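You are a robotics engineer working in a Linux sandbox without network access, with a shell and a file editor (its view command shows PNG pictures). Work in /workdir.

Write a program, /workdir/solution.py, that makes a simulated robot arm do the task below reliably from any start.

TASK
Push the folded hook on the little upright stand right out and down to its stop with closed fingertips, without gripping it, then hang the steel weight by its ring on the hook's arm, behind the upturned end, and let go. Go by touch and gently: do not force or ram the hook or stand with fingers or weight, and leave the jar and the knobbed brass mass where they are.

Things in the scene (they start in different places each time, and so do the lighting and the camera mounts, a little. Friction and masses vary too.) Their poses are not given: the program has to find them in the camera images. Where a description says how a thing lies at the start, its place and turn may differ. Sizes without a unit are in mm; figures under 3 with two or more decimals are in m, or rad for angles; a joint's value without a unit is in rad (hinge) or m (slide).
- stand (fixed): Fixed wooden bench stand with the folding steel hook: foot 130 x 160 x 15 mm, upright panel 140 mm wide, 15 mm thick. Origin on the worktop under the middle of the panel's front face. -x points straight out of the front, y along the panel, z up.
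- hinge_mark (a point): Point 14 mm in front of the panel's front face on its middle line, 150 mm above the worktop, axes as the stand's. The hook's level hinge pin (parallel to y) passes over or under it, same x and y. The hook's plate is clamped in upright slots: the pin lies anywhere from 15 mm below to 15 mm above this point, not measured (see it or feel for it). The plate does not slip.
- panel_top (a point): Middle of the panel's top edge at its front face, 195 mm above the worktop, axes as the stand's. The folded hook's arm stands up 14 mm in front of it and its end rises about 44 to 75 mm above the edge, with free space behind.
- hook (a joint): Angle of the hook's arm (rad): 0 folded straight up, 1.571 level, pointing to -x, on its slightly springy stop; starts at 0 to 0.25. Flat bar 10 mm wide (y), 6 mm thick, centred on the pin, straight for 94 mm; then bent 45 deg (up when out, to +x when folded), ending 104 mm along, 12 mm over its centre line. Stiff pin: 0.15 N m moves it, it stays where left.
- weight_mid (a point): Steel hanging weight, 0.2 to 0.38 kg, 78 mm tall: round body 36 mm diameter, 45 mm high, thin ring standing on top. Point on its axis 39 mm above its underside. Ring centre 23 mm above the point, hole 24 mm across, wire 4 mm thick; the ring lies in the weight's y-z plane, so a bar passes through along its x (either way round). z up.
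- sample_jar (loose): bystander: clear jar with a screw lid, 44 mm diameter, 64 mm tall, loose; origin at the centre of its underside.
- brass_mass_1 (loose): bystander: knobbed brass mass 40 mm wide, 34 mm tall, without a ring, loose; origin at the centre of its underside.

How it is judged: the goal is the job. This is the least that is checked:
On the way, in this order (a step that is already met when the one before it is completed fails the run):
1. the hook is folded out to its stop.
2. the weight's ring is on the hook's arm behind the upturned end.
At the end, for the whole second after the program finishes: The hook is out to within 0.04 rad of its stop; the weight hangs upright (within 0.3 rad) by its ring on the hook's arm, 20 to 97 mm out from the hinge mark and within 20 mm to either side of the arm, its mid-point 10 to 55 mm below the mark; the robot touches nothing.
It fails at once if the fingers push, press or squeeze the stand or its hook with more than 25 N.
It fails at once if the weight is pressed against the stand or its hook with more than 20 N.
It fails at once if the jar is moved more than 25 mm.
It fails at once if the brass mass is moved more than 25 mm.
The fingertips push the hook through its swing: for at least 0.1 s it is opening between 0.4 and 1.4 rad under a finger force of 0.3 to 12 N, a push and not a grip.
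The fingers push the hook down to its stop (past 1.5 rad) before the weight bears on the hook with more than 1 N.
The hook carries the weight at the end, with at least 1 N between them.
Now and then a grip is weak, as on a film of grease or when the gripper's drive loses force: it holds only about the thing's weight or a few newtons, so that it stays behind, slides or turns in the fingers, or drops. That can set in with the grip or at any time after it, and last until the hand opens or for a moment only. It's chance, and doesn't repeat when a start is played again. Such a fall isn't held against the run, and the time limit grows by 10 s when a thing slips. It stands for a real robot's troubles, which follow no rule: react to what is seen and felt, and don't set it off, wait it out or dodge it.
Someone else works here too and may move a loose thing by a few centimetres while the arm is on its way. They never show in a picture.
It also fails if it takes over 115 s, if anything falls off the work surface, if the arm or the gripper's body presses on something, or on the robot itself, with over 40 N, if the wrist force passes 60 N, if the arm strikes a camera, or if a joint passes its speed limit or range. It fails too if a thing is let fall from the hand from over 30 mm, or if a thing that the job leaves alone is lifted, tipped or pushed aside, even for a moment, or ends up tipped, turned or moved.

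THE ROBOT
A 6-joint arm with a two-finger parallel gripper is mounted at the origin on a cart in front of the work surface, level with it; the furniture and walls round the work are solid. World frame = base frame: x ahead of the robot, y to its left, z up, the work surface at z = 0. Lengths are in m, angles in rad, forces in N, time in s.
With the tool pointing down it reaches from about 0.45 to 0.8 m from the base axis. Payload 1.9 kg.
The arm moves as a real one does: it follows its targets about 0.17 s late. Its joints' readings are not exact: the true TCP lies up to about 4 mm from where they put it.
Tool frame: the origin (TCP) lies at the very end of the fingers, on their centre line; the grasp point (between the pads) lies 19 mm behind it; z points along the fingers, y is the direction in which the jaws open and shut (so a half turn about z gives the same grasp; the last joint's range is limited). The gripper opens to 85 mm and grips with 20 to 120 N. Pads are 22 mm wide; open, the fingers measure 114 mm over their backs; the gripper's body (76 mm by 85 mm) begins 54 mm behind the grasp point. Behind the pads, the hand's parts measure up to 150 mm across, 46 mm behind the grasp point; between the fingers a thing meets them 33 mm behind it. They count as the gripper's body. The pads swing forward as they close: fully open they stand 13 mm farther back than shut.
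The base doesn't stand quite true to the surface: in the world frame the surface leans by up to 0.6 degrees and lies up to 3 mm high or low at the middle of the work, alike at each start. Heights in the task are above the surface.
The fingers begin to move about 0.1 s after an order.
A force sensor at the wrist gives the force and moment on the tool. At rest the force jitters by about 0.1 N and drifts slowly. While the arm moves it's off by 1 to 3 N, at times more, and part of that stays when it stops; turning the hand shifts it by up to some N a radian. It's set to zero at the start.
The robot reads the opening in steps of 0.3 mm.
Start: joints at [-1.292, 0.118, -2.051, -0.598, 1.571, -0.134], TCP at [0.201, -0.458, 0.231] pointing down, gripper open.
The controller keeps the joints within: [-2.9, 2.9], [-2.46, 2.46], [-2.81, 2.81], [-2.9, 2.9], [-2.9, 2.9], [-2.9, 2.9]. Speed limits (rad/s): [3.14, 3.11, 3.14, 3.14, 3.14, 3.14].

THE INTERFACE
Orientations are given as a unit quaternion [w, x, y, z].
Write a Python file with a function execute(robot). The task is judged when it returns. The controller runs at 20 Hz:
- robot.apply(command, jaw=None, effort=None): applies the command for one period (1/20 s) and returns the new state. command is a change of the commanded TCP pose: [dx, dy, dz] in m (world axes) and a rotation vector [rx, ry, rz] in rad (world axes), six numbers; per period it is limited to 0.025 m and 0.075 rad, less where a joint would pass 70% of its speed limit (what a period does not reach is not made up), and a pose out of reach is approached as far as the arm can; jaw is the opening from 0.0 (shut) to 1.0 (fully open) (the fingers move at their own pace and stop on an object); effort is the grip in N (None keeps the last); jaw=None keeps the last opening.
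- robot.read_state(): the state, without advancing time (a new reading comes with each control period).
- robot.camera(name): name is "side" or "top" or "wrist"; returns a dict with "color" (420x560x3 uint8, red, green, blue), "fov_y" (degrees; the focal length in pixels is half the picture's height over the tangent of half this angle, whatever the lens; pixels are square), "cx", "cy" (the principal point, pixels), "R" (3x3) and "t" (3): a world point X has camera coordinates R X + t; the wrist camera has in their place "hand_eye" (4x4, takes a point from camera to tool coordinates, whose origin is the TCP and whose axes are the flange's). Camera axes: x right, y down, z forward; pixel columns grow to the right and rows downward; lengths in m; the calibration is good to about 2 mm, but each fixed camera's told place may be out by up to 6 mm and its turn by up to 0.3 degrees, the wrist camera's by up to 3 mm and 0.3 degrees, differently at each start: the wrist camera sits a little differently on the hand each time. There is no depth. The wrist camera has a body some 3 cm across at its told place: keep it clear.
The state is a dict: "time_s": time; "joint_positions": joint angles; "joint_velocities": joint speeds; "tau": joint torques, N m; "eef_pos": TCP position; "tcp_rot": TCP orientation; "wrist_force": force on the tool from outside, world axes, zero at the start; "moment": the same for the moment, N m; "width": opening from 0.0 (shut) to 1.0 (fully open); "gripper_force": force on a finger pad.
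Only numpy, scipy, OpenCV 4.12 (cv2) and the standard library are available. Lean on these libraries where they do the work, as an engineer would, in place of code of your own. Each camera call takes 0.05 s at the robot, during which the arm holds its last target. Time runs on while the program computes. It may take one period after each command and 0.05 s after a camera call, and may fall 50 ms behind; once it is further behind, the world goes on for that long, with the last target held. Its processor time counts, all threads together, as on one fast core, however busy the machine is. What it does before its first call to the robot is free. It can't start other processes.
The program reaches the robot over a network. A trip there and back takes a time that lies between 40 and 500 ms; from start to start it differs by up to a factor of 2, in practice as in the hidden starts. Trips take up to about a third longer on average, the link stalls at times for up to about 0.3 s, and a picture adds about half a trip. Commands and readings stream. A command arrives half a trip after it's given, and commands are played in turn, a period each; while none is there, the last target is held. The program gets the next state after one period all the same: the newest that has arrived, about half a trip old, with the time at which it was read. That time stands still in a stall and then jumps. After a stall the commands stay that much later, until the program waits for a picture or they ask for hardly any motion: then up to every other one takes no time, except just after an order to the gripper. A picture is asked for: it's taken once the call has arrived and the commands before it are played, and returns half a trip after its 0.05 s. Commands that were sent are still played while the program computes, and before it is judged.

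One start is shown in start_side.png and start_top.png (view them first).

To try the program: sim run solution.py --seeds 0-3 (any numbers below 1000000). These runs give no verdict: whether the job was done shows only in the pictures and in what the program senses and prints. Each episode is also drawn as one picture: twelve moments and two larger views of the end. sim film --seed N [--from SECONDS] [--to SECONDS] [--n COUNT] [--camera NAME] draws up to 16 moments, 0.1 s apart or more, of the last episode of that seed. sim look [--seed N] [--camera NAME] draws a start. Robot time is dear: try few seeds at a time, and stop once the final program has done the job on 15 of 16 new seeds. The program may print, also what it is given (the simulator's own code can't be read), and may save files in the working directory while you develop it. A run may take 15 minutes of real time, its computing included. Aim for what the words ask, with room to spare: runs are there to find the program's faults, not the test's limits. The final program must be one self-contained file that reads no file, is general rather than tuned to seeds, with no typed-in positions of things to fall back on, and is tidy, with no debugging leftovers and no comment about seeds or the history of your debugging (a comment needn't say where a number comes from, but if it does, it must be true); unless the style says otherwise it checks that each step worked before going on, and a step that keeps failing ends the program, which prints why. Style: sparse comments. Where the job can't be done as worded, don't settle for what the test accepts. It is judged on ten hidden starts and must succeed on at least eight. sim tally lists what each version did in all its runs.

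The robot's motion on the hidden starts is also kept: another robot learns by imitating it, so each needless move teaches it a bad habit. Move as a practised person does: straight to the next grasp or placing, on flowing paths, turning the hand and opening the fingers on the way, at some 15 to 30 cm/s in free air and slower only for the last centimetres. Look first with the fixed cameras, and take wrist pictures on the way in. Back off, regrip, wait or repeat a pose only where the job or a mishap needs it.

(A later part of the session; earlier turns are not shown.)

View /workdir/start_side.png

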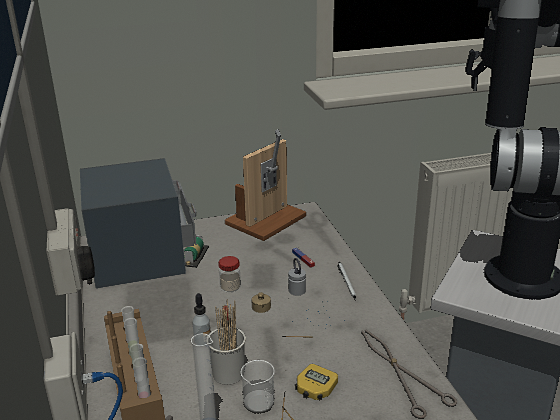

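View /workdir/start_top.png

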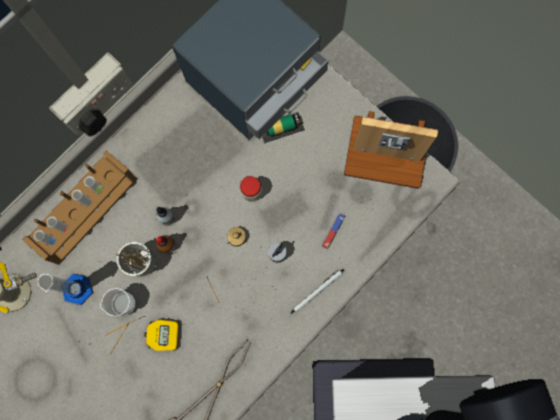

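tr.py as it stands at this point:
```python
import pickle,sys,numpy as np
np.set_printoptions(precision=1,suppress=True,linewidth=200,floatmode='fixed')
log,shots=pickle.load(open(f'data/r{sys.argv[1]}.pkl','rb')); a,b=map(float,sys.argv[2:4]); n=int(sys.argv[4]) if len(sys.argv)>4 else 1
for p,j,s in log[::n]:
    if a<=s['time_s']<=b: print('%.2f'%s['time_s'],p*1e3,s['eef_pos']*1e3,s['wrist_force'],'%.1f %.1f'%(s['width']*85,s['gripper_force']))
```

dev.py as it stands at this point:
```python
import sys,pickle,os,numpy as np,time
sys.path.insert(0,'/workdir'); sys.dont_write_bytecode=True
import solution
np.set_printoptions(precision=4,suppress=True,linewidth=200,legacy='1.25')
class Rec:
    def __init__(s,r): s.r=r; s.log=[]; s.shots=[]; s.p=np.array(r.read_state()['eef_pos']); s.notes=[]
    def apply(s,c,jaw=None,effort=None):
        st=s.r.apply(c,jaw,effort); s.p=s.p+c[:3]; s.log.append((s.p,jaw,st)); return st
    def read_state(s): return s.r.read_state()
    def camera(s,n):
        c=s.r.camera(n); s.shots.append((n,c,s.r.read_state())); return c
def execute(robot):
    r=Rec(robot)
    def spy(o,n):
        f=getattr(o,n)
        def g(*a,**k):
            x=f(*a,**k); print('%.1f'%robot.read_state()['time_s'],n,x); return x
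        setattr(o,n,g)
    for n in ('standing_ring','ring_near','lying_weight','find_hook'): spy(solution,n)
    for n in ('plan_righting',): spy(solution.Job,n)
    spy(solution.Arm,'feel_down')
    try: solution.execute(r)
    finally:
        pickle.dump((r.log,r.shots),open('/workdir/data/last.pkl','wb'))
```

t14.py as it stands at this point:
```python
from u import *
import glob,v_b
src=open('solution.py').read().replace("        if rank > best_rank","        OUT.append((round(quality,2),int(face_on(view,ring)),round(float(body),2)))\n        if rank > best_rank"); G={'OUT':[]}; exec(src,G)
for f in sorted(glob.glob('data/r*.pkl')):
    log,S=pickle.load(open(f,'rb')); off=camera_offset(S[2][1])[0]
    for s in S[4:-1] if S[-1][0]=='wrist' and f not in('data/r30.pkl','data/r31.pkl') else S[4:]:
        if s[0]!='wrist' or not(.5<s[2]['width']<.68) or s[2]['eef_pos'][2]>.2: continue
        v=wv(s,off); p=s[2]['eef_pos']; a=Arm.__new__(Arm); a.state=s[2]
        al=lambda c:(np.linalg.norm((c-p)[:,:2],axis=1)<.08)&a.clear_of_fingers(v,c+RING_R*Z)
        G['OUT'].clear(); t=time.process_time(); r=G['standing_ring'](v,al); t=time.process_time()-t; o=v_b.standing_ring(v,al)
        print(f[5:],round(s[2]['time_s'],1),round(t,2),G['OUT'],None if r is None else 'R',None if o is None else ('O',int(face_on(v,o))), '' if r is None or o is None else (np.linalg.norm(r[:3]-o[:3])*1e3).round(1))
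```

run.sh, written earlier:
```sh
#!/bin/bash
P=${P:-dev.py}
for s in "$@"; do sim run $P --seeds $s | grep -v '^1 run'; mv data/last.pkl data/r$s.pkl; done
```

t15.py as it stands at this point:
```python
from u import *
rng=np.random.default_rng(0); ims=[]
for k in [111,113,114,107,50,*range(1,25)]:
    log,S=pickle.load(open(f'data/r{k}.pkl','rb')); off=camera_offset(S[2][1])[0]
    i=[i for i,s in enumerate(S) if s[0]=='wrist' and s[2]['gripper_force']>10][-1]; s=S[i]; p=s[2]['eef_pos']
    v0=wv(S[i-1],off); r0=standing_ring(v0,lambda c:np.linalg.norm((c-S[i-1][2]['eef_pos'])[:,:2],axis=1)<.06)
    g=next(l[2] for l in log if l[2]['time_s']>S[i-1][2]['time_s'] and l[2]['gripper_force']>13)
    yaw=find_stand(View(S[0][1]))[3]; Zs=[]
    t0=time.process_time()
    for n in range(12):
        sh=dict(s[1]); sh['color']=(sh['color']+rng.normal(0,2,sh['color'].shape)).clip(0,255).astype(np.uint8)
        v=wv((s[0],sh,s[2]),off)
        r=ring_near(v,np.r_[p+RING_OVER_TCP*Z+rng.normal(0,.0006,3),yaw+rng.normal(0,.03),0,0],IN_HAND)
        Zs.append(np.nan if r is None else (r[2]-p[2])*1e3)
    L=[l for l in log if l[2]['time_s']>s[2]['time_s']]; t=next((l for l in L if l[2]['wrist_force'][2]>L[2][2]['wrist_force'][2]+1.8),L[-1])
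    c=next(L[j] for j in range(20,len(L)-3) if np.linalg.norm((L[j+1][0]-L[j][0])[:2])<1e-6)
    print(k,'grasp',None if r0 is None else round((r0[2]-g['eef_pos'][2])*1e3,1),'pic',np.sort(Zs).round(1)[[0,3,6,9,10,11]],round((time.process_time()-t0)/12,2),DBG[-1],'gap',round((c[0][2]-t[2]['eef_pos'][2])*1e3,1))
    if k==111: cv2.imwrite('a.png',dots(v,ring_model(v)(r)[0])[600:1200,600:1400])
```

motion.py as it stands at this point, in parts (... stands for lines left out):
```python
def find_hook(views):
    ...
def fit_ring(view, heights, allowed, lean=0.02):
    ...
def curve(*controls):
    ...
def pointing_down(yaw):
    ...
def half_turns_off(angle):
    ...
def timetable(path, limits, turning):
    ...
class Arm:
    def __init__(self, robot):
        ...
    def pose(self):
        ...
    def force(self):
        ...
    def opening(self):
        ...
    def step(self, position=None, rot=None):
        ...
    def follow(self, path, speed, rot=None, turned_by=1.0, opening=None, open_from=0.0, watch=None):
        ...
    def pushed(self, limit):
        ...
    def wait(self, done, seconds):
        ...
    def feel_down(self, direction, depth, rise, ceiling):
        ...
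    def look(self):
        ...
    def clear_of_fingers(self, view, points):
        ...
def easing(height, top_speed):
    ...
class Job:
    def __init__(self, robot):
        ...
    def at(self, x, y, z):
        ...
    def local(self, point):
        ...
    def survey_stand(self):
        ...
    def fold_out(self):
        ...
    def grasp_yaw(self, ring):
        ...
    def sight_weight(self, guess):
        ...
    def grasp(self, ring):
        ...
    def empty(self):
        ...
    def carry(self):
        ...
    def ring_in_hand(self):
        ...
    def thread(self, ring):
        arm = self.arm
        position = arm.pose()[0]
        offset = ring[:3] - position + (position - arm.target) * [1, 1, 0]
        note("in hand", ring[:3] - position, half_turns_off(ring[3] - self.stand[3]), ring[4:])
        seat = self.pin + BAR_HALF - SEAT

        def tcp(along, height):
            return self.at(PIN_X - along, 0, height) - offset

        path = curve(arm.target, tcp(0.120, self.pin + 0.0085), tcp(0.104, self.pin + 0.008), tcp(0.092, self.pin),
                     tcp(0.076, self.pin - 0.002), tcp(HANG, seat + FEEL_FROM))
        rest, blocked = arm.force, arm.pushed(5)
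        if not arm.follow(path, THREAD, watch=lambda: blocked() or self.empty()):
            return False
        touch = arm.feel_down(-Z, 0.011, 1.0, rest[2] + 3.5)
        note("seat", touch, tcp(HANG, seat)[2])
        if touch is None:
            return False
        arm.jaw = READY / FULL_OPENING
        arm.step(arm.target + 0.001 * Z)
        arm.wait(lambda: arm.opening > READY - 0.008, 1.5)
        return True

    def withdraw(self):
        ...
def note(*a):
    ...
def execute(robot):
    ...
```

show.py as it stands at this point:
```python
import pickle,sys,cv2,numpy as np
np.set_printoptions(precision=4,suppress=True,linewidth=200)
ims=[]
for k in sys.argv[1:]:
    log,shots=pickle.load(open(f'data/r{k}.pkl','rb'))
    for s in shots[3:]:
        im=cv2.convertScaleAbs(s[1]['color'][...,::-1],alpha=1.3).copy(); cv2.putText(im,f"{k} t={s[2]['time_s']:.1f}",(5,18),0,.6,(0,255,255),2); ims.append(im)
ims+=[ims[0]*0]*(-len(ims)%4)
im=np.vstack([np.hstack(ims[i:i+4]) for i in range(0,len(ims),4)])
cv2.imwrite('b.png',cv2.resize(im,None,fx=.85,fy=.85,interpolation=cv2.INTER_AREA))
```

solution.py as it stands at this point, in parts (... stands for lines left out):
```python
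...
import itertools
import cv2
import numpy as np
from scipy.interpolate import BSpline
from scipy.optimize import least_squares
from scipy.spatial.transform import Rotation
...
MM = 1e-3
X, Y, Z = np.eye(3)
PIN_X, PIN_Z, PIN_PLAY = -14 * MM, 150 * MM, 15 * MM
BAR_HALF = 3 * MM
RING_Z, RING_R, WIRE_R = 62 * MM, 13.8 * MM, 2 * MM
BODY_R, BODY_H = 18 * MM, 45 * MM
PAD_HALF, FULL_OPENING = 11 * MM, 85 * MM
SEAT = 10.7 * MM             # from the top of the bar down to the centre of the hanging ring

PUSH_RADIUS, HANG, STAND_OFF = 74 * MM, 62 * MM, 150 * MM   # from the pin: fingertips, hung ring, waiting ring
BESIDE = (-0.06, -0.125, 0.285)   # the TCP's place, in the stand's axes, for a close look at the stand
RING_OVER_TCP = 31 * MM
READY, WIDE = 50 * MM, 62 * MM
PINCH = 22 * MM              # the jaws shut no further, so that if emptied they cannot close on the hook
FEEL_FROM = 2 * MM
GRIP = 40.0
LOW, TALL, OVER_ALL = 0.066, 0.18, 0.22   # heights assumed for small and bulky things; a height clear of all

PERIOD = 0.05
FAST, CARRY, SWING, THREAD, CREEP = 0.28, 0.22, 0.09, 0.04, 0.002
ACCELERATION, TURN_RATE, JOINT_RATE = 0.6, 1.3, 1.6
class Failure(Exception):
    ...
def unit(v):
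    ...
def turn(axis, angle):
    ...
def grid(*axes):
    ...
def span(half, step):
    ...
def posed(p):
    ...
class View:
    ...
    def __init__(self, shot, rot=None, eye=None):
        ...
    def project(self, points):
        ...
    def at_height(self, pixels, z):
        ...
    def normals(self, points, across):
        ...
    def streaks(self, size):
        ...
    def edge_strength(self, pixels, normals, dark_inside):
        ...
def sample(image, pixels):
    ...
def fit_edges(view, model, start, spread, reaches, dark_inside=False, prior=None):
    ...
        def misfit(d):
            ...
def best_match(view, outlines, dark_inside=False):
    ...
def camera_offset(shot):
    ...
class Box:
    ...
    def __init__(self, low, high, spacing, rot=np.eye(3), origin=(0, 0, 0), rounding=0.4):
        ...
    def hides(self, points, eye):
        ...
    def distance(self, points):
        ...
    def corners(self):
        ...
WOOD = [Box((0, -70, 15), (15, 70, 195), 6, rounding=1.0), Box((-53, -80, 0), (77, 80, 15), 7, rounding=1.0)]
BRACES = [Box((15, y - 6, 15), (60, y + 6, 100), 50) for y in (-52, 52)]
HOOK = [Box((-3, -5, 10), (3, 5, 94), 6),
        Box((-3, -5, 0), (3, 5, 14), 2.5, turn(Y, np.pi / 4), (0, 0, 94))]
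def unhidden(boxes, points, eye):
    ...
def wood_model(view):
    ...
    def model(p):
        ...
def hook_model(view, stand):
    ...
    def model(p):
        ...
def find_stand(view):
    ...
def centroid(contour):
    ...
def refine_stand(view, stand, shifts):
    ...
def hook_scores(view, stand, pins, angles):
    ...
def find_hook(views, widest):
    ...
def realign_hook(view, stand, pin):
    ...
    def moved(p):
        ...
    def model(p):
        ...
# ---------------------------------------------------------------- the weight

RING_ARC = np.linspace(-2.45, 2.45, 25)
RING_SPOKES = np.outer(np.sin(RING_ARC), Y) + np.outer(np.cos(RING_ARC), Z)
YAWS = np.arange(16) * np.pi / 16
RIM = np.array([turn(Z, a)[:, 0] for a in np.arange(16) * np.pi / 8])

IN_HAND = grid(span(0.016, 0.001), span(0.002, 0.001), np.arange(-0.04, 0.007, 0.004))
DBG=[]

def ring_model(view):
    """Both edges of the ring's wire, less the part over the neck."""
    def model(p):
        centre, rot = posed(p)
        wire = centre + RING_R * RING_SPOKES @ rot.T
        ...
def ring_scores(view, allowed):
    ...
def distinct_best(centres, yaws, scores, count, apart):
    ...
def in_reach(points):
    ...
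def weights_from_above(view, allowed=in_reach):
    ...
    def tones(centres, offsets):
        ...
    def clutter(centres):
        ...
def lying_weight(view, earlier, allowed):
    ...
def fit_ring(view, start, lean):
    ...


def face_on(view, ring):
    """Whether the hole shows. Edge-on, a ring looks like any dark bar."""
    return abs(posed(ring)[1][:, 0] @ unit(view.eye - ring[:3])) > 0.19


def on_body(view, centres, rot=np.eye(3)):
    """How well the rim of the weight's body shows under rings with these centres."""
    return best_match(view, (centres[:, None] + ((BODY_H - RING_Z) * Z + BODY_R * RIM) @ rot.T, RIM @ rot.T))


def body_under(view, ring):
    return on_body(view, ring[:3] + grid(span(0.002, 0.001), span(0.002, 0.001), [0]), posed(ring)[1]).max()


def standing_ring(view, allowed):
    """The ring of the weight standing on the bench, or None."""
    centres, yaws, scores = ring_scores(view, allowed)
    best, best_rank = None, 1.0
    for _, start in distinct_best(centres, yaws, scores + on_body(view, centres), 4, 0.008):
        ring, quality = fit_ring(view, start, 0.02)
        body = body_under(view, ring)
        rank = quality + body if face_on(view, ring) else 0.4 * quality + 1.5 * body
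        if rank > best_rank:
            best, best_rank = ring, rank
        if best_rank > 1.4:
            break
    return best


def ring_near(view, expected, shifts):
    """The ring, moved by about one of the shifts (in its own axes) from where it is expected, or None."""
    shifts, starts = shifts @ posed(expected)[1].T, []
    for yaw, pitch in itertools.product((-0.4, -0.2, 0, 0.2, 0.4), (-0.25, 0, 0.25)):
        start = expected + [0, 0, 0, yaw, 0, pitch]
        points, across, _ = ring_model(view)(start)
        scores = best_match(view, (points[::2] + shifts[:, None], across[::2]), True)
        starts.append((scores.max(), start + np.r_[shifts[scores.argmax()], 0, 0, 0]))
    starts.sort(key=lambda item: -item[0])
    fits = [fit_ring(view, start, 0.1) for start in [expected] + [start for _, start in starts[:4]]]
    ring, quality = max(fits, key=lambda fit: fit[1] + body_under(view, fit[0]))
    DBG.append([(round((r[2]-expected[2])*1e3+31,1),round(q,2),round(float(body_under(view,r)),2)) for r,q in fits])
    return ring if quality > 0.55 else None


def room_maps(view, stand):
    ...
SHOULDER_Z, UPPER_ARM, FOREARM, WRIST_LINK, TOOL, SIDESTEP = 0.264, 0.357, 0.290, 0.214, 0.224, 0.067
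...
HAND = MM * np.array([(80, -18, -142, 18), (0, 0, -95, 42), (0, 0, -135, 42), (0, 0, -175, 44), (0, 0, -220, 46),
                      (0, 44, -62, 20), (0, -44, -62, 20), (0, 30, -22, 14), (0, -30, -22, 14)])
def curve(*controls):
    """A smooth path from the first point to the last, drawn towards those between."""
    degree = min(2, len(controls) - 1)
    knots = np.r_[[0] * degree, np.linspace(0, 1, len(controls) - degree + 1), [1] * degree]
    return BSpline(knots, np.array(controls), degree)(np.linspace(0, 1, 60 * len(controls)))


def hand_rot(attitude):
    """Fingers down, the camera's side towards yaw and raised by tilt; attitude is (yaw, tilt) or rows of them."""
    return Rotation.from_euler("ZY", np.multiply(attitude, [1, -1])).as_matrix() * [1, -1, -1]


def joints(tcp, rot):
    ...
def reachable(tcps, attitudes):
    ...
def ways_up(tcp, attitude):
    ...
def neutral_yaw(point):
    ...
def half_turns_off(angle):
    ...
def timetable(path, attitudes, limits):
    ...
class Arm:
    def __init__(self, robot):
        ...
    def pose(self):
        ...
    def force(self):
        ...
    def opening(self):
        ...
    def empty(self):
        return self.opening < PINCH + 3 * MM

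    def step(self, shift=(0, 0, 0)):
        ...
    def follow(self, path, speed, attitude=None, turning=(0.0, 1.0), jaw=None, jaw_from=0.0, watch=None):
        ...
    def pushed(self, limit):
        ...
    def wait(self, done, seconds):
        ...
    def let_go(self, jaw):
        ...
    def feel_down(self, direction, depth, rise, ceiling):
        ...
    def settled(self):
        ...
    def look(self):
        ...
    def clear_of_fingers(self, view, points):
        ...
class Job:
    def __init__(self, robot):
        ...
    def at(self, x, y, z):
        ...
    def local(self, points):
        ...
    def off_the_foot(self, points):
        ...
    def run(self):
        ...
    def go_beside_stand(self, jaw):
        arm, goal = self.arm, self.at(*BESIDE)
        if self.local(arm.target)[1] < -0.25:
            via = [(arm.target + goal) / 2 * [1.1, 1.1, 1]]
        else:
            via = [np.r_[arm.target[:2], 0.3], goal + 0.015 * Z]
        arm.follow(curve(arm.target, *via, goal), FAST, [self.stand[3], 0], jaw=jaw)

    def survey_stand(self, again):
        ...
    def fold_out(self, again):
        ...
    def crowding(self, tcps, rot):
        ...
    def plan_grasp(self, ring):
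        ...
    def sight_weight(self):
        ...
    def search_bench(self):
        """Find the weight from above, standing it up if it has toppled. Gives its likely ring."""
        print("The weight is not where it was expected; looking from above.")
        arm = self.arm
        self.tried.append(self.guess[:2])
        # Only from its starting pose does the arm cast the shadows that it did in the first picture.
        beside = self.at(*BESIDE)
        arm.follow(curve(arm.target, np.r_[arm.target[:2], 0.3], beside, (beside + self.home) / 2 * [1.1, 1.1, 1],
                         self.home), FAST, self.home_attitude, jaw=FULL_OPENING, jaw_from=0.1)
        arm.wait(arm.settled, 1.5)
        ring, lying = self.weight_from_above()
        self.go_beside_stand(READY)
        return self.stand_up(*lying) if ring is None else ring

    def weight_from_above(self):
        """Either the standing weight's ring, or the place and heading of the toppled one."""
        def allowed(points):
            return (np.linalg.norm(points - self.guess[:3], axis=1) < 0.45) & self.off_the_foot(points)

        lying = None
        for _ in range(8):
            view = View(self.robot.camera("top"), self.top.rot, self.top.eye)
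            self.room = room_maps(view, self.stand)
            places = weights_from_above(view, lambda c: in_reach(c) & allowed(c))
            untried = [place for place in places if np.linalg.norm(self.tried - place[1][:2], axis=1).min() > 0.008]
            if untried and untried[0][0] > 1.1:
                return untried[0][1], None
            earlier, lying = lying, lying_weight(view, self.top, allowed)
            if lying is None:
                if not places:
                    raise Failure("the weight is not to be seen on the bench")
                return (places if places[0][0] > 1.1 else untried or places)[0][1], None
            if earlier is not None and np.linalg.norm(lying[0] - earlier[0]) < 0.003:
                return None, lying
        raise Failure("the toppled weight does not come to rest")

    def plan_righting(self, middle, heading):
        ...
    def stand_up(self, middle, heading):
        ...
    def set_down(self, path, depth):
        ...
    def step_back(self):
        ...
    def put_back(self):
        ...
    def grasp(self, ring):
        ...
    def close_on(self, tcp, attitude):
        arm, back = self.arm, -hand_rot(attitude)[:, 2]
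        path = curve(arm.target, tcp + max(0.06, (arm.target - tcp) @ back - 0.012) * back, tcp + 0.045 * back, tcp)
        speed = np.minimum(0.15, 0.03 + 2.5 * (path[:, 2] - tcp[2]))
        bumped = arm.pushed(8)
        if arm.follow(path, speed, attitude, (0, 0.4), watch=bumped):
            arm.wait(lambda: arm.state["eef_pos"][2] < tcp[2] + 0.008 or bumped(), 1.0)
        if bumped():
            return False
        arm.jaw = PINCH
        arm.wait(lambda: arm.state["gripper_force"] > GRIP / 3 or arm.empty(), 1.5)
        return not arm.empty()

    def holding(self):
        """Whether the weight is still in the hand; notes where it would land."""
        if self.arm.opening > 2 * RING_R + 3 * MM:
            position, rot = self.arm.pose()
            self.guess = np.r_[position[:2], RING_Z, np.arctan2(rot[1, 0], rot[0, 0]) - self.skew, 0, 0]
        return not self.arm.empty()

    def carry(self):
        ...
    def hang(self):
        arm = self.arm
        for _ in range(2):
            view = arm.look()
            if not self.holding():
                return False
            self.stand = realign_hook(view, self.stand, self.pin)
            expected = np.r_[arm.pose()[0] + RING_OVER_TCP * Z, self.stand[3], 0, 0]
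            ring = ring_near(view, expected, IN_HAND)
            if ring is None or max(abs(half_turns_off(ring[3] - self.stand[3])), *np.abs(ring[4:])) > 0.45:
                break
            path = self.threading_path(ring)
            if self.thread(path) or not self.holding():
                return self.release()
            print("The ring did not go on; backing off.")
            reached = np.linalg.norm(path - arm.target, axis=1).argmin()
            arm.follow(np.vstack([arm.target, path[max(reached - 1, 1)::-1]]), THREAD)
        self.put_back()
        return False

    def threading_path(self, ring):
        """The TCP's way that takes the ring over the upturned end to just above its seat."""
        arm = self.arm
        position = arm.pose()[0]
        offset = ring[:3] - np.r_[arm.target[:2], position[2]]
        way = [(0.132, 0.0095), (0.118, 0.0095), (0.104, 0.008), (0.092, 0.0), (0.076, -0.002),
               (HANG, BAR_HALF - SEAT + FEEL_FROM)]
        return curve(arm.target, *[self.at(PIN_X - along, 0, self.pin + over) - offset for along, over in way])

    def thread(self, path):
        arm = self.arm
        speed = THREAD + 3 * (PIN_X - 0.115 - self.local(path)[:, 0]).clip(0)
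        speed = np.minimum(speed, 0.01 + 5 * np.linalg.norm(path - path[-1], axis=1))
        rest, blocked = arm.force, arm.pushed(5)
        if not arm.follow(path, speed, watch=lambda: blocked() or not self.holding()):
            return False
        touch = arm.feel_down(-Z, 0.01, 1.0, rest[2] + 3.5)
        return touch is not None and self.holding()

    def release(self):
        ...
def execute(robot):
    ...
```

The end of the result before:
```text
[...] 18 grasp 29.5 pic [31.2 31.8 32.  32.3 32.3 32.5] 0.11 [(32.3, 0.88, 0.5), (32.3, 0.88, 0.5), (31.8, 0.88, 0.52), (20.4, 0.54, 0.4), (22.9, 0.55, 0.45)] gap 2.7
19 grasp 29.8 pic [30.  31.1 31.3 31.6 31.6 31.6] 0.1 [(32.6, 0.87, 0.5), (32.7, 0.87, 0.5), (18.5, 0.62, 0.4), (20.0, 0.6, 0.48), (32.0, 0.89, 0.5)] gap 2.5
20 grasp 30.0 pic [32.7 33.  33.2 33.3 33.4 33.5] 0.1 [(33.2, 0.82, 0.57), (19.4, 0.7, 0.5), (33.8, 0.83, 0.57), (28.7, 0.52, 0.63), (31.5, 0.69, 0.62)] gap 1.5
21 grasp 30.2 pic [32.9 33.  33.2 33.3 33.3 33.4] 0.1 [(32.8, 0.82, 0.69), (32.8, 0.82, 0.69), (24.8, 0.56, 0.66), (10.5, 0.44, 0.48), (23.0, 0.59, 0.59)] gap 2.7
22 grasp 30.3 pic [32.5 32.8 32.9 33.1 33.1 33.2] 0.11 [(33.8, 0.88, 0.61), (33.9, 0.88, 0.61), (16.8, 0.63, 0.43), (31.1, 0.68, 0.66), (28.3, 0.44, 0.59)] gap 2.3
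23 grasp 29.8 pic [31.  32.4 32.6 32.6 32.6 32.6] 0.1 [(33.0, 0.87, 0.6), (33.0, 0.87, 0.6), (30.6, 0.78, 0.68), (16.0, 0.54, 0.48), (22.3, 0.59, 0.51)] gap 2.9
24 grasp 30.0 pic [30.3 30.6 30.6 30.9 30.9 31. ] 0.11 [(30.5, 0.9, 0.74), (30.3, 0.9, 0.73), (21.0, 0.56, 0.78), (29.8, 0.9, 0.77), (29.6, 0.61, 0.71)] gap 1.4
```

```bash
cd /workdir && python3 - <<'E'
s=open('solution.py').read()
def rep(a,b):
    global s
    assert s.count(a)==1,a
    s=s.replace(a,b)
a=s.index("def on_body"); b=s.index("    centres, yaws, scores = ring_scores(view, allowed)")
s=s[:a]+'''def standing_ring(view, allowed):
    """The ring of the weight standing on the bench, or None."""
    def on_body(centres):
        return best_match(view, (centres[:, None] + (BODY_H - RING_Z) * Z + BODY_R * RIM, RIM))

'''+s[b:]
rep("scores + on_body(view, centres)","scores + on_body(centres)")
rep("        body = body_under(view, ring)\n","        body = on_body(ring[:3] + grid(span(0.002, 0.001), span(0.002, 0.001), [0])).max()\n")
rep("max(fits, key=lambda fit: fit[1] + body_under(view, fit[0]))","max(fits, key=lambda fit: fit[1] - min(0.12, 15 * abs(fit[0][2] - expected[2])))")
rep(",round(float(body_under(view,r)),2))",")")
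open('solution.py','w').write(s)
E
sed -i 's/range(12)/range(30)/; s#/12,#/30,#; s/\[0,3,6,9,10,11\]/[0,1,15,28,29]/' t15.py; python3 t15.py | cut -c1-62
```

```text
111 grasp 29.9 pic [29.4 29.5 29.9 30.2 30.2] 0.1 [(30.6, 0.86
113 grasp 29.9 pic [32.1 32.2 32.3 32.5 32.5] 0.11 [(32.9, 0.7
114 grasp 29.9 pic [33.  33.1 33.3 33.5 33.5] 0.11 [(32.9, 0.8
107 grasp 29.7 pic [31.  31.  31.2 31.4 31.5] 0.1 [(31.1, 0.84
50 grasp 29.9 pic [29.8 30.  30.2 30.3 30.4] 0.1 [(31.0, 0.88)
1 grasp 30.3 pic [31.4 31.4 32.  32.4 32.4] 0.1 [(33.0, 0.83),
2 grasp 30.4 pic [30.5 30.6 30.8 31.  31. ] 0.1 [(30.5, 0.88),
3 grasp 31.2 pic [32.8 32.9 33.3 33.5 33.7] 0.09 [(33.8, 0.9),
4 grasp 30.7 pic [33.3 33.3 33.4 33.6 33.6] 0.1 [(33.6, 0.8), 
5 grasp 29.9 pic [31.4 31.5 31.6 31.8 31.8] 0.1 [(32.4, 0.79),
6 grasp 29.7 pic [30.9 31.  31.4 31.5 31.5] 0.1 [(30.3, 0.77),
7 grasp 30.2 pic [30.9 31.1 31.5 31.8 31.8] 0.1 [(30.4, 0.9), 
8 grasp 30.2 pic [31.3 31.3 31.7 31.9 32. ] 0.1 [(32.5, 0.89),
9 grasp 30.3 pic [31.3 31.4 31.8 32.1 32.1] 0.1 [(32.1, 0.88),
10 grasp 30.4 pic [31.1 31.2 31.5 31.7 31.8] 0.1 [(31.7, 0.86)
11 grasp 30.1 pic [31.4 31.7 32.  32.2 32.2] 0.1 [(31.8, 0.82)
12 grasp 30.0 pic [33.  33.1 33.3 33.5 33.6] 0.1 [(33.0, 0.84)
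13 grasp 31.7 pic [32.5 32.5 33.1 33.3 33.3] 0.1 [(31.6, 0.88)
14 grasp 29.7 pic [29.8 29.9 30.5 30.7 30.9] 0.1 [(31.1, 0.86)
15 grasp 29.6 pic [29.9 29.9 30.6 30.8 30.9] 0.09 [(30.4, 0.84
16 grasp 29.9 pic [25.1 25.2 25.4 25.6 25.9] 0.1 [(25.8, 0.53)
17 grasp 30.1 pic [32.4 32.4 32.7 32.9 32.9] 0.09 [(32.9, 0.9)
18 grasp 29.5 pic [31.6 31.7 32.  32.4 32.4] 0.1 [(31.6, 0.88)
19 grasp 29.8 pic [30.5 30.7 31.4 31.6 31.6] 0.1 [(32.0, 0.87)
20 grasp 30.0 pic [32.3 32.6 33.  33.3 33.4] 0.1 [(32.5, 0.84)
21 grasp 30.2 pic [32.8 32.8 33.1 33.2 33.4] 0.1 [(32.9, 0.82)
22 grasp 30.3 pic [32.5 32.6 32.9 33.1 33.1] 0.1 [(31.2, 0.74)
23 grasp 29.8 pic [32.1 32.2 32.5 32.6 32.7] 0.1 [(32.1, 0.87)
24 grasp 30.0 pic [30.7 30.7 30.9 31.  31.1] 0.09 [(30.8, 0.9)
```

```bash
cd /workdir && sed 's/p+RING_OVER_TCP\*Z+/p+(RING_OVER_TCP+rng.uniform(.003,.016))*Z+/' t15.py > t16.py && python3 t16.py | cut -c1-52; python3 - <<'E'
s=open('solution.py').read()
def rep(a,b):
    global s
    assert s.count(a)==1,a
    s=s.replace(a,b)
import re
s=re.sub(r"    DBG.append.*\n","",s); rep("DBG=[]\n","")
rep("IN_HAND = grid(span(0.016, 0.001), span(0.002, 0.001), np.arange(-0.04, 0.007, 0.004))\n","")
rep("            ring = ring_near(view, expected, IN_HAND)\n","            slips = grid(span(0.016, 0.001), span(0.002, 0.001), np.arange(-0.04, 0.007, 0.004))\n            ring = ring_near(view, expected, slips)\n")
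rep("""    ring, quality = max(fits,""","""    # The body's edge, seen through the hole, can pass for a lower ring: close calls go to the expected height.
    ring, quality = max(fits,""")
rep("PINCH = 22 * MM              # the jaws shut no further, so that if emptied they cannot close on the hook","PINCH = 30 * MM              # the jaws shut no further, so that if emptied they catch neither ring nor hook")
rep("self.opening < PINCH + 3 * MM","self.opening < PINCH + 1.2 * MM")
rep("if self.arm.opening > 2 * RING_R + 3 * MM:","if not self.arm.empty():")
rep("""(0.092, 0.0), (0.076, -0.002),
               (HANG, BAR_HALF - SEAT + FEEL_FROM)]""","""(0.092, 0.0), (0.076, -0.001),
               (HANG, BAR_HALF - SEAT + 1.7 * FEEL_FROM)]""")
rep("arm.feel_down(-Z, 0.01, 1.0","arm.feel_down(-Z, 0.011, 1.0")
rep("""        bumped = arm.pushed(8)
        if arm.follow(path, speed, attitude, (0, 0.4), watch=bumped):
            arm.wait(lambda: arm.state["eef_pos"][2] < tcp[2] + 0.008 or bumped(), 1.0)
        if bumped():
            return False
""","""        bumped = arm.pushed(8)

        def down():
            return arm.state["eef_pos"][2] < tcp[2] + 0.008

        if arm.follow(path, speed, attitude, (0, 0.4), watch=bumped):
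            arm.wait(lambda: down() or bumped(), 1.0)
        if bumped() and not down():
            return False
""")
open('solution.py','w').write(s)
E
sed -n '/^RING_ARC/,/^def ring_model/p' solution.py; ./run.sh 111; python3 tr.py 111 16.4 18 2
```

```text
111 grasp 29.9 pic [29.2 29.3 29.9 30.1 30.2] 0.1 [(
113 grasp 29.9 pic [19.  19.9 32.3 32.5 32.6] 0.11 [
114 grasp 29.9 pic [33.1 33.2 33.4 33.6 33.7] 0.11 [
107 grasp 29.7 pic [31.  31.  31.2 31.4 36. ] 0.11 [
50 grasp 29.9 pic [29.8 29.9 30.1 30.3 30.4] 0.11 [(
1 grasp 30.3 pic [31.8 31.9 32.2 32.6 32.6] 0.11 [(3
2 grasp 30.4 pic [30.4 30.5 30.8 30.9 31. ] 0.11 [(3
3 grasp 31.2 pic [33.2 33.3 33.4 33.7 33.7] 0.1 [(27
4 grasp 30.7 pic [33.  33.1 33.5 33.7 33.8] 0.11 [(2
5 grasp 29.9 pic [31.6 31.6 31.8 32.  32. ] 0.11 [(2
6 grasp 29.7 pic [31.1 31.2 31.4 31.6 31.7] 0.1 [(28
7 grasp 30.2 pic [31.3 31.4 31.5 31.8 31.9] 0.1 [(34
8 grasp 30.2 pic [31.3 31.6 31.8 32.  32.1] 0.11 [(2
9 grasp 30.3 pic [31.4 31.4 32.  32.1 32.1] 0.11 [(2
10 grasp 30.4 pic [30.9 31.3 31.6 31.9 32. ] 0.11 [(
11 grasp 30.1 pic [31.7 31.8 32.1 32.4 38.4] 0.11 [(
12 grasp 30.0 pic [33.2 33.2 33.4 33.6 33.6] 0.11 [(
13 grasp 31.7 pic [32.7 33.  33.3 33.3 33.4] 0.11 [(
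14 grasp 29.7 pic [30.2 30.2 30.5 30.7 31. ] 0.1 [(3
15 grasp 29.6 pic [29.8 29.9 30.5 30.8 31. ] 0.11 [(
16 grasp 29.9 pic [24.7 24.9 25.3 25.6 25.6] 0.11 [(
17 grasp 30.1 pic [32.6 32.6 32.8 33.  33. ] 0.11 [(
18 grasp 29.5 pic [31.8 31.8 32.3 32.5 32.5] 0.11 [(
19 grasp 29.8 pic [31.  31.2 31.6 31.7 31.7] 0.11 [(
20 grasp 30.0 pic [18.8 31.3 33.2 33.5 33.5] 0.1 [(3
21 grasp 30.2 pic [32.6 32.9 33.1 33.3 33.4] 0.1 [(3
22 grasp 30.3 pic [32.8 32.8 33.1 33.3 33.3] 0.1 [(2
23 grasp 29.8 pic [32.2 32.2 32.6 32.8 32.9] 0.1 [(3
24 grasp 30.0 pic [30.3 30.5 30.8 31.1 31.1] 0.1 [(3
RING_ARC = np.linspace(-2.45, 2.45, 25)
RING_SPOKES = np.outer(np.sin(RING_ARC), Y) + np.outer(np.cos(RING_ARC), Z)
YAWS = np.arange(16) * np.pi / 16
RIM = np.array([turn(Z, a)[:, 0] for a in np.arange(16) * np.pi / 8])


def ring_model(view):
seed 111: ran (28.87 s, 0.41 s of it while the program computed)
  peaks (forces smoothed over 0.04 s; joint_speed as a share of its limit): {'wrist_N': 9.71, 'joint_speed': 0.33}
  printed:
    5.1 find_hook 0.15515094633297458
    11.6 feel_down 0.15789887910583936
    14.8 standing_ring [ 0.4063  0.4215  0.0615  2.7506  0.0002 -0.0017]
    20.5 ring_near [0.405  0.056  0.1652 0.1084 0.0112 0.0073]
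    25.0 feel_down 0.1165904257782911
    27.4 ring_near [ 0.4953  0.0375  0.1469  0.1188  0.007  -0.0104]
    The weight hangs on the hook.
seed 111 drawn, picture: /workdir/pics/film_134_111.png
16.41 [406.3 421.5  30.5] [406.3 421.1  32.1] [-1.5 -5.3  2.2] 50.1 0.0
16.52 [406.3 421.5  30.5] [406.2 421.0  31.2] [-2.7 -6.1  2.4] 50.1 0.0
16.58 [406.3 421.5  30.5] [406.3 421.0  31.2] [-2.9 -6.1  2.3] 50.1 0.0
16.66 [406.3 421.5  30.5] [406.2 421.0  31.1] [-2.9 -6.4  2.1] 50.1 0.0
16.77 [406.3 421.5  30.5] [406.3 421.1  31.1] [-0.4  0.0 -0.3] 39.3 0.0
16.88 [406.3 421.5  31.7] [406.6 421.3  31.5] [-1.0 -0.7  3.4] 33.5 38.7
17.02 [406.3 421.4  37.2] [406.6 421.3  31.5] [-0.9 -0.6  3.7] 33.5 38.7
17.03 [406.2 420.6  49.2] [406.6 421.3  31.5] [-0.9 -0.9  3.4] 33.5 38.7
17.13 [405.9 417.8  67.0] [406.6 421.3  31.4] [-0.8 -1.0  3.6] 33.5 38.7
17.31 [405.1 411.2  87.8] [406.6 421.3  31.5] [-0.8 -0.7  3.4] 33.5 38.7
17.41 [403.9 400.3 106.8] [406.4 421.2  31.5] [ 0.4  0.4 -1.8] 33.5 39.0
17.50 [402.2 385.1 122.5] [405.3 420.3  34.2] [-0.0 -0.8 -5.6] 33.5 39.3
17.62 [400.1 366.4 133.9] [405.2 420.2  50.2] [ 0.1  0.2 -4.3] 33.5 39.3
17.72 [397.8 345.9 141.3] [404.0 418.7  66.6] [ 0.4  0.9 -3.9] 33.5 39.3
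17.82 [395.4 324.4 145.3] [403.2 413.0  86.7] [ 0.3  1.1 -3.4] 33.5 39.3
17.93 [392.9 302.6 146.8] [402.2 401.5 107.2] [ 0.1  0.4 -1.8] 33.5 39.3
```

```bash
cd /workdir && sed -i 's/^PINCH = 30 \* MM              #/PINCH = 30.5 * MM            #/' solution.py && cat > edge.py <<'E'
# development only: turns the first guess of the ring's direction by a quarter turn
import sys; sys.path.insert(0,'/workdir'); sys.dont_write_bytecode=True
import dev,solution
f=solution.Job.run
def run(s):
    s.guess=s.guess+[0,0,0,1.57,0,0]; f(s)
solution.Job.run=run
execute=dev.execute
E
P=edge.py ./run.sh 113 114; python3 t14.py | grep 'r11[34]'; python3 show.py 113 114;  python3 - <<'E'
import pickle
for k in (113,114):
    log,S=pickle.load(open(f'data/r{k}.pkl','rb')); F=[(l[2]['gripper_force'],l[2]['width']*85) for l in log if l[2]['gripper_force']>13 and l[2]['width']>.3]; print(F[5],F[60])
E
```

View /workdir/b.png

```text
seed 113: ran (29.67 s, 0.48 s of it while the program computed)
  peaks (forces smoothed over 0.04 s; joint_speed as a share of its limit): {'wrist_N': 10.51, 'joint_speed': 0.51}
  printed:
    5.2 find_hook 0.14616784439767697
    11.0 feel_down 0.14873816329317452
    13.9 standing_ring [0.4267 0.2445 0.0593 0.4742 0.0002 0.0151]
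    16.5 standing_ring [ 0.4272  0.2433  0.0606  0.4766  0.0002 -0.0051]
    21.3 ring_near [ 0.4025  0.0571  0.156   0.0811 -0.0011 -0.0029]
    25.8 feel_down 0.1073782274615975
    28.2 ring_near [ 0.4925  0.0373  0.1382  0.0823 -0.0076 -0.0045]
    The weight hangs on the hook.
seed 113 drawn, picture: /workdir/pics/film_135_113.png
seed 114: ran (31.75 s, 0.49 s of it while the program computed)
  peaks (forces smoothed over 0.04 s; joint_speed as a share of its limit): {'wrist_N': 10.35, 'joint_speed': 0.42}
  printed:
    5.0 find_hook 0.14995447330100248
    11.3 feel_down 0.15307197443027593
    14.6 standing_ring [ 0.5206  0.4291  0.061   2.1199 -0.0002 -0.0046]
    17.1 standing_ring [0.5206 0.4305 0.0597 2.1189 0.0003 0.0036]
    22.9 ring_near [0.4287 0.0491 0.1618 0.1386 0.0118 0.0105]
    27.6 feel_down 0.11027887163665268
    30.3 ring_near [ 0.5175  0.0327  0.1418  0.1376 -0.0057 -0.0075]
    The weight hangs on the hook.
seed 114 drawn, picture: /workdir/pics/film_136_114.png
r113.pkl 13.9 0.06 [(0.72, 0, 0.68), (0.38, 0, 0.3), (0.17, 0, 0.17), (0.12, 0, 0.35)] R ('O', 0) 0.0
r113.pkl 16.5 0.02 [(1.0, 1, 0.52)] R ('O', 1) 0.0
r114.pkl 14.5 0.09 [(0.59, 0, 0.59), (0.28, 0, 0.24), (0.38, 0, 0.41), (0.26, 0, 0.34)] R None 
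r114.pkl 17.1 0.05 [(1.0, 1, 0.56)] R ('O', 1) 0.0
(39.219544638181105, 33.49736533957845) (39.72167383879423, 33.49736533957845)
(40.04037072882056, 33.76112412177986) (40.04532404243946, 33.76112412177986)
```

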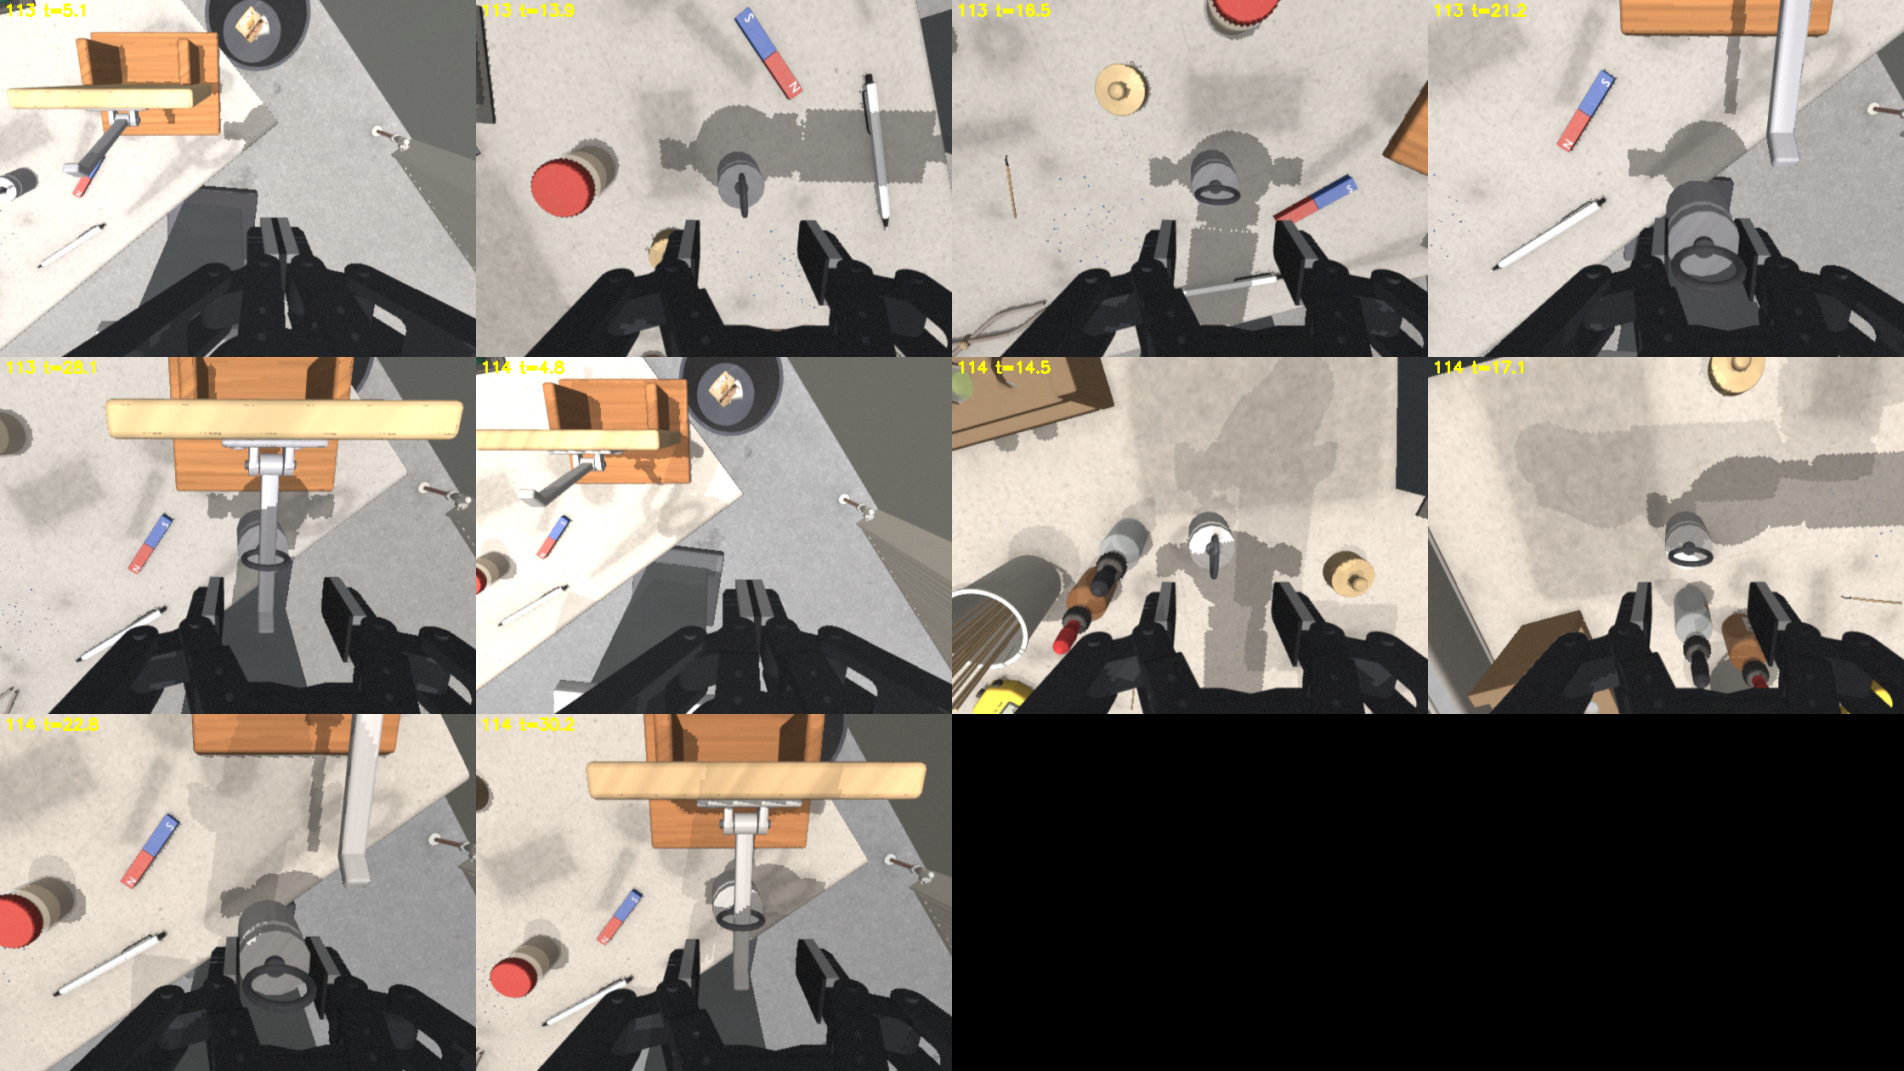

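```bash
cd /workdir && python3 - <<'E'
s=open('solution.py').read()
def rep(a,b):
    global s
    assert s.count(a)==1,a
    s=s.replace(a,b)
rep("""        if not self.arm.empty():
            position, rot = self.arm.pose()
            self.guess = np.r_[position[:2], RING_Z, np.arctan2(rot[1, 0], rot[0, 0]) - self.skew, 0, 0]
        return not self.arm.empty()
""","""        if self.arm.empty():
            return False
        position, rot = self.arm.pose()
        self.guess = np.r_[position[:2], RING_Z, np.arctan2(rot[1, 0], rot[0, 0]) - self.skew, 0, 0]
        return True
""")
rep("""        beside = self.at(*BESIDE)
        arm.follow(curve(arm.target, np.r_[arm.target[:2], 0.3], beside, (beside + self.home) / 2 * [1.1, 1.1, 1],
                         self.home), FAST, self.home_attitude, jaw=FULL_OPENING, jaw_from=0.1)
""","""        beside = self.at(*BESIDE)
        path = curve(arm.target, np.r_[arm.target[:2], 0.3], beside, bowed_out(beside, self.home), self.home)
        arm.follow(path, FAST, self.home_attitude, jaw=FULL_OPENING, jaw_from=0.1)
""")
rep("via = [(arm.target + goal) / 2 * [1.1, 1.1, 1]]","via = [bowed_out(arm.target, goal)]")
rep("def hand_rot(","""def bowed_out(a, b):
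    \"\"\"A point between two others that keeps the path away from the arm's base.\"\"\"
    return (a + b) / 2 * [1.1, 1.1, 1]


def hand_rot(""")
rep("def weight_from_above(self)","def find_again(self)"); rep("self.weight_from_above()","self.find_again()")
open('solution.py','w').write(s)
E
awk 'length>120' solution.py; grep -n "#" solution.py; grep -n -i "seed\|DBG\|open(" solution.py; sim run solution.py --seeds 200-207 | grep -v 'drawn\|printed'
```

```text
20:SEAT = 10.7 * MM             # from the top of the bar down to the centre of the hanging ring
22:PUSH_RADIUS, HANG, STAND_OFF = 74 * MM, 62 * MM, 150 * MM   # from the pin: fingertips, hung ring, waiting ring
23:BESIDE = (-0.06, -0.125, 0.285)   # the TCP's place, in the stand's axes, for a close look at the stand
26:PINCH = 30.5 * MM            # the jaws shut no further, so that if emptied they catch neither ring nor hook
29:LOW, TALL, OVER_ALL = 0.066, 0.18, 0.22   # heights assumed for small and bulky things; a height clear of all
61:# ---------------------------------------------------------------- pictures
170:# ---------------------------------------------------------------- the stand
321:# ---------------------------------------------------------------- the weight
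349:    # Pixels are complex numbers here, so that 1j turns a tangent into a normal.
475:    # The body's edge, seen through the hole, can pass for a lower ring: close calls go to the expected height.
496:# ---------------------------------------------------------------- the arm
500:# Balls that cover the hand, in tool coordinates: x, y, z, radius. The first is the wrist camera.
665:        # The controller drops what a period does not reach, so the target is checked against the arm.
680:# ---------------------------------------------------------------- the job
760:            # Stroking outwards keeps friction from stiffening the contact.
827:        # Only from its starting pose does the arm cast the shadows that it did in the first picture.
seed 200: ran (28.67 s, 0.35 s of it while the program computed)
  peaks (forces smoothed over 0.04 s; joint_speed as a share of its limit): {'wrist_N': 10.12, 'joint_speed': 0.51}
    The weight hangs on the hook.
seed 201: ran (25.47 s, 0.33 s of it while the program computed)
  peaks (forces smoothed over 0.04 s; joint_speed as a share of its limit): {'wrist_N': 10.4, 'joint_speed': 0.21}
    The weight hangs on the hook.
seed 202: ran (27.59 s, 0.4 s of it while the program computed)
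  peaks (forces smoothed over 0.04 s; joint_speed as a share of its limit): {'wrist_N': 10.43, 'joint_speed': 0.22}
    The weight hangs on the hook.
seed 203: ran (30.14 s, 0.39 s of it while the program computed)
  peaks (forces smoothed over 0.04 s; joint_speed as a share of its limit): {'wrist_N': 10.82, 'joint_speed': 0.51}; upsets: ['weight was moved 23 mm at 14.6 s']
    The weight hangs on the hook.
seed 204: ran (29.94 s, 0.4 s of it while the program computed)
  peaks (forces smoothed over 0.04 s; joint_speed as a share of its limit): {'wrist_N': 11.81, 'joint_speed': 0.35}
    The weight hangs on the hook.
seed 205: ran (28.71 s, 0.38 s of it while the program computed)
  peaks (forces smoothed over 0.04 s; joint_speed as a share of its limit): {'wrist_N': 10.08, 'joint_speed': 0.23}; upsets: ['weight was moved 21 mm at 13.4 s']
    The weight hangs on the hook.
seed 206: ran (27.97 s, 0.43 s of it while the program computed)
  peaks (forces smoothed over 0.04 s; joint_speed as a share of its limit): {'wrist_N': 10.44, 'joint_speed': 0.21}; upsets: ['weight was moved 22 mm at 13.4 s']
    The weight hangs on the hook.
seed 207: ran (37.15 s, 0.57 s of it while the program computed)
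  peaks (forces smoothed over 0.04 s; joint_speed as a share of its limit): {'wrist_N': 10.04, 'joint_speed': 0.51}; upsets: ['weight was moved 16 mm at 12.7 s']
    The weight is not on the hook yet; looking for it again.
    The weight hangs on the hook.
8 run
```

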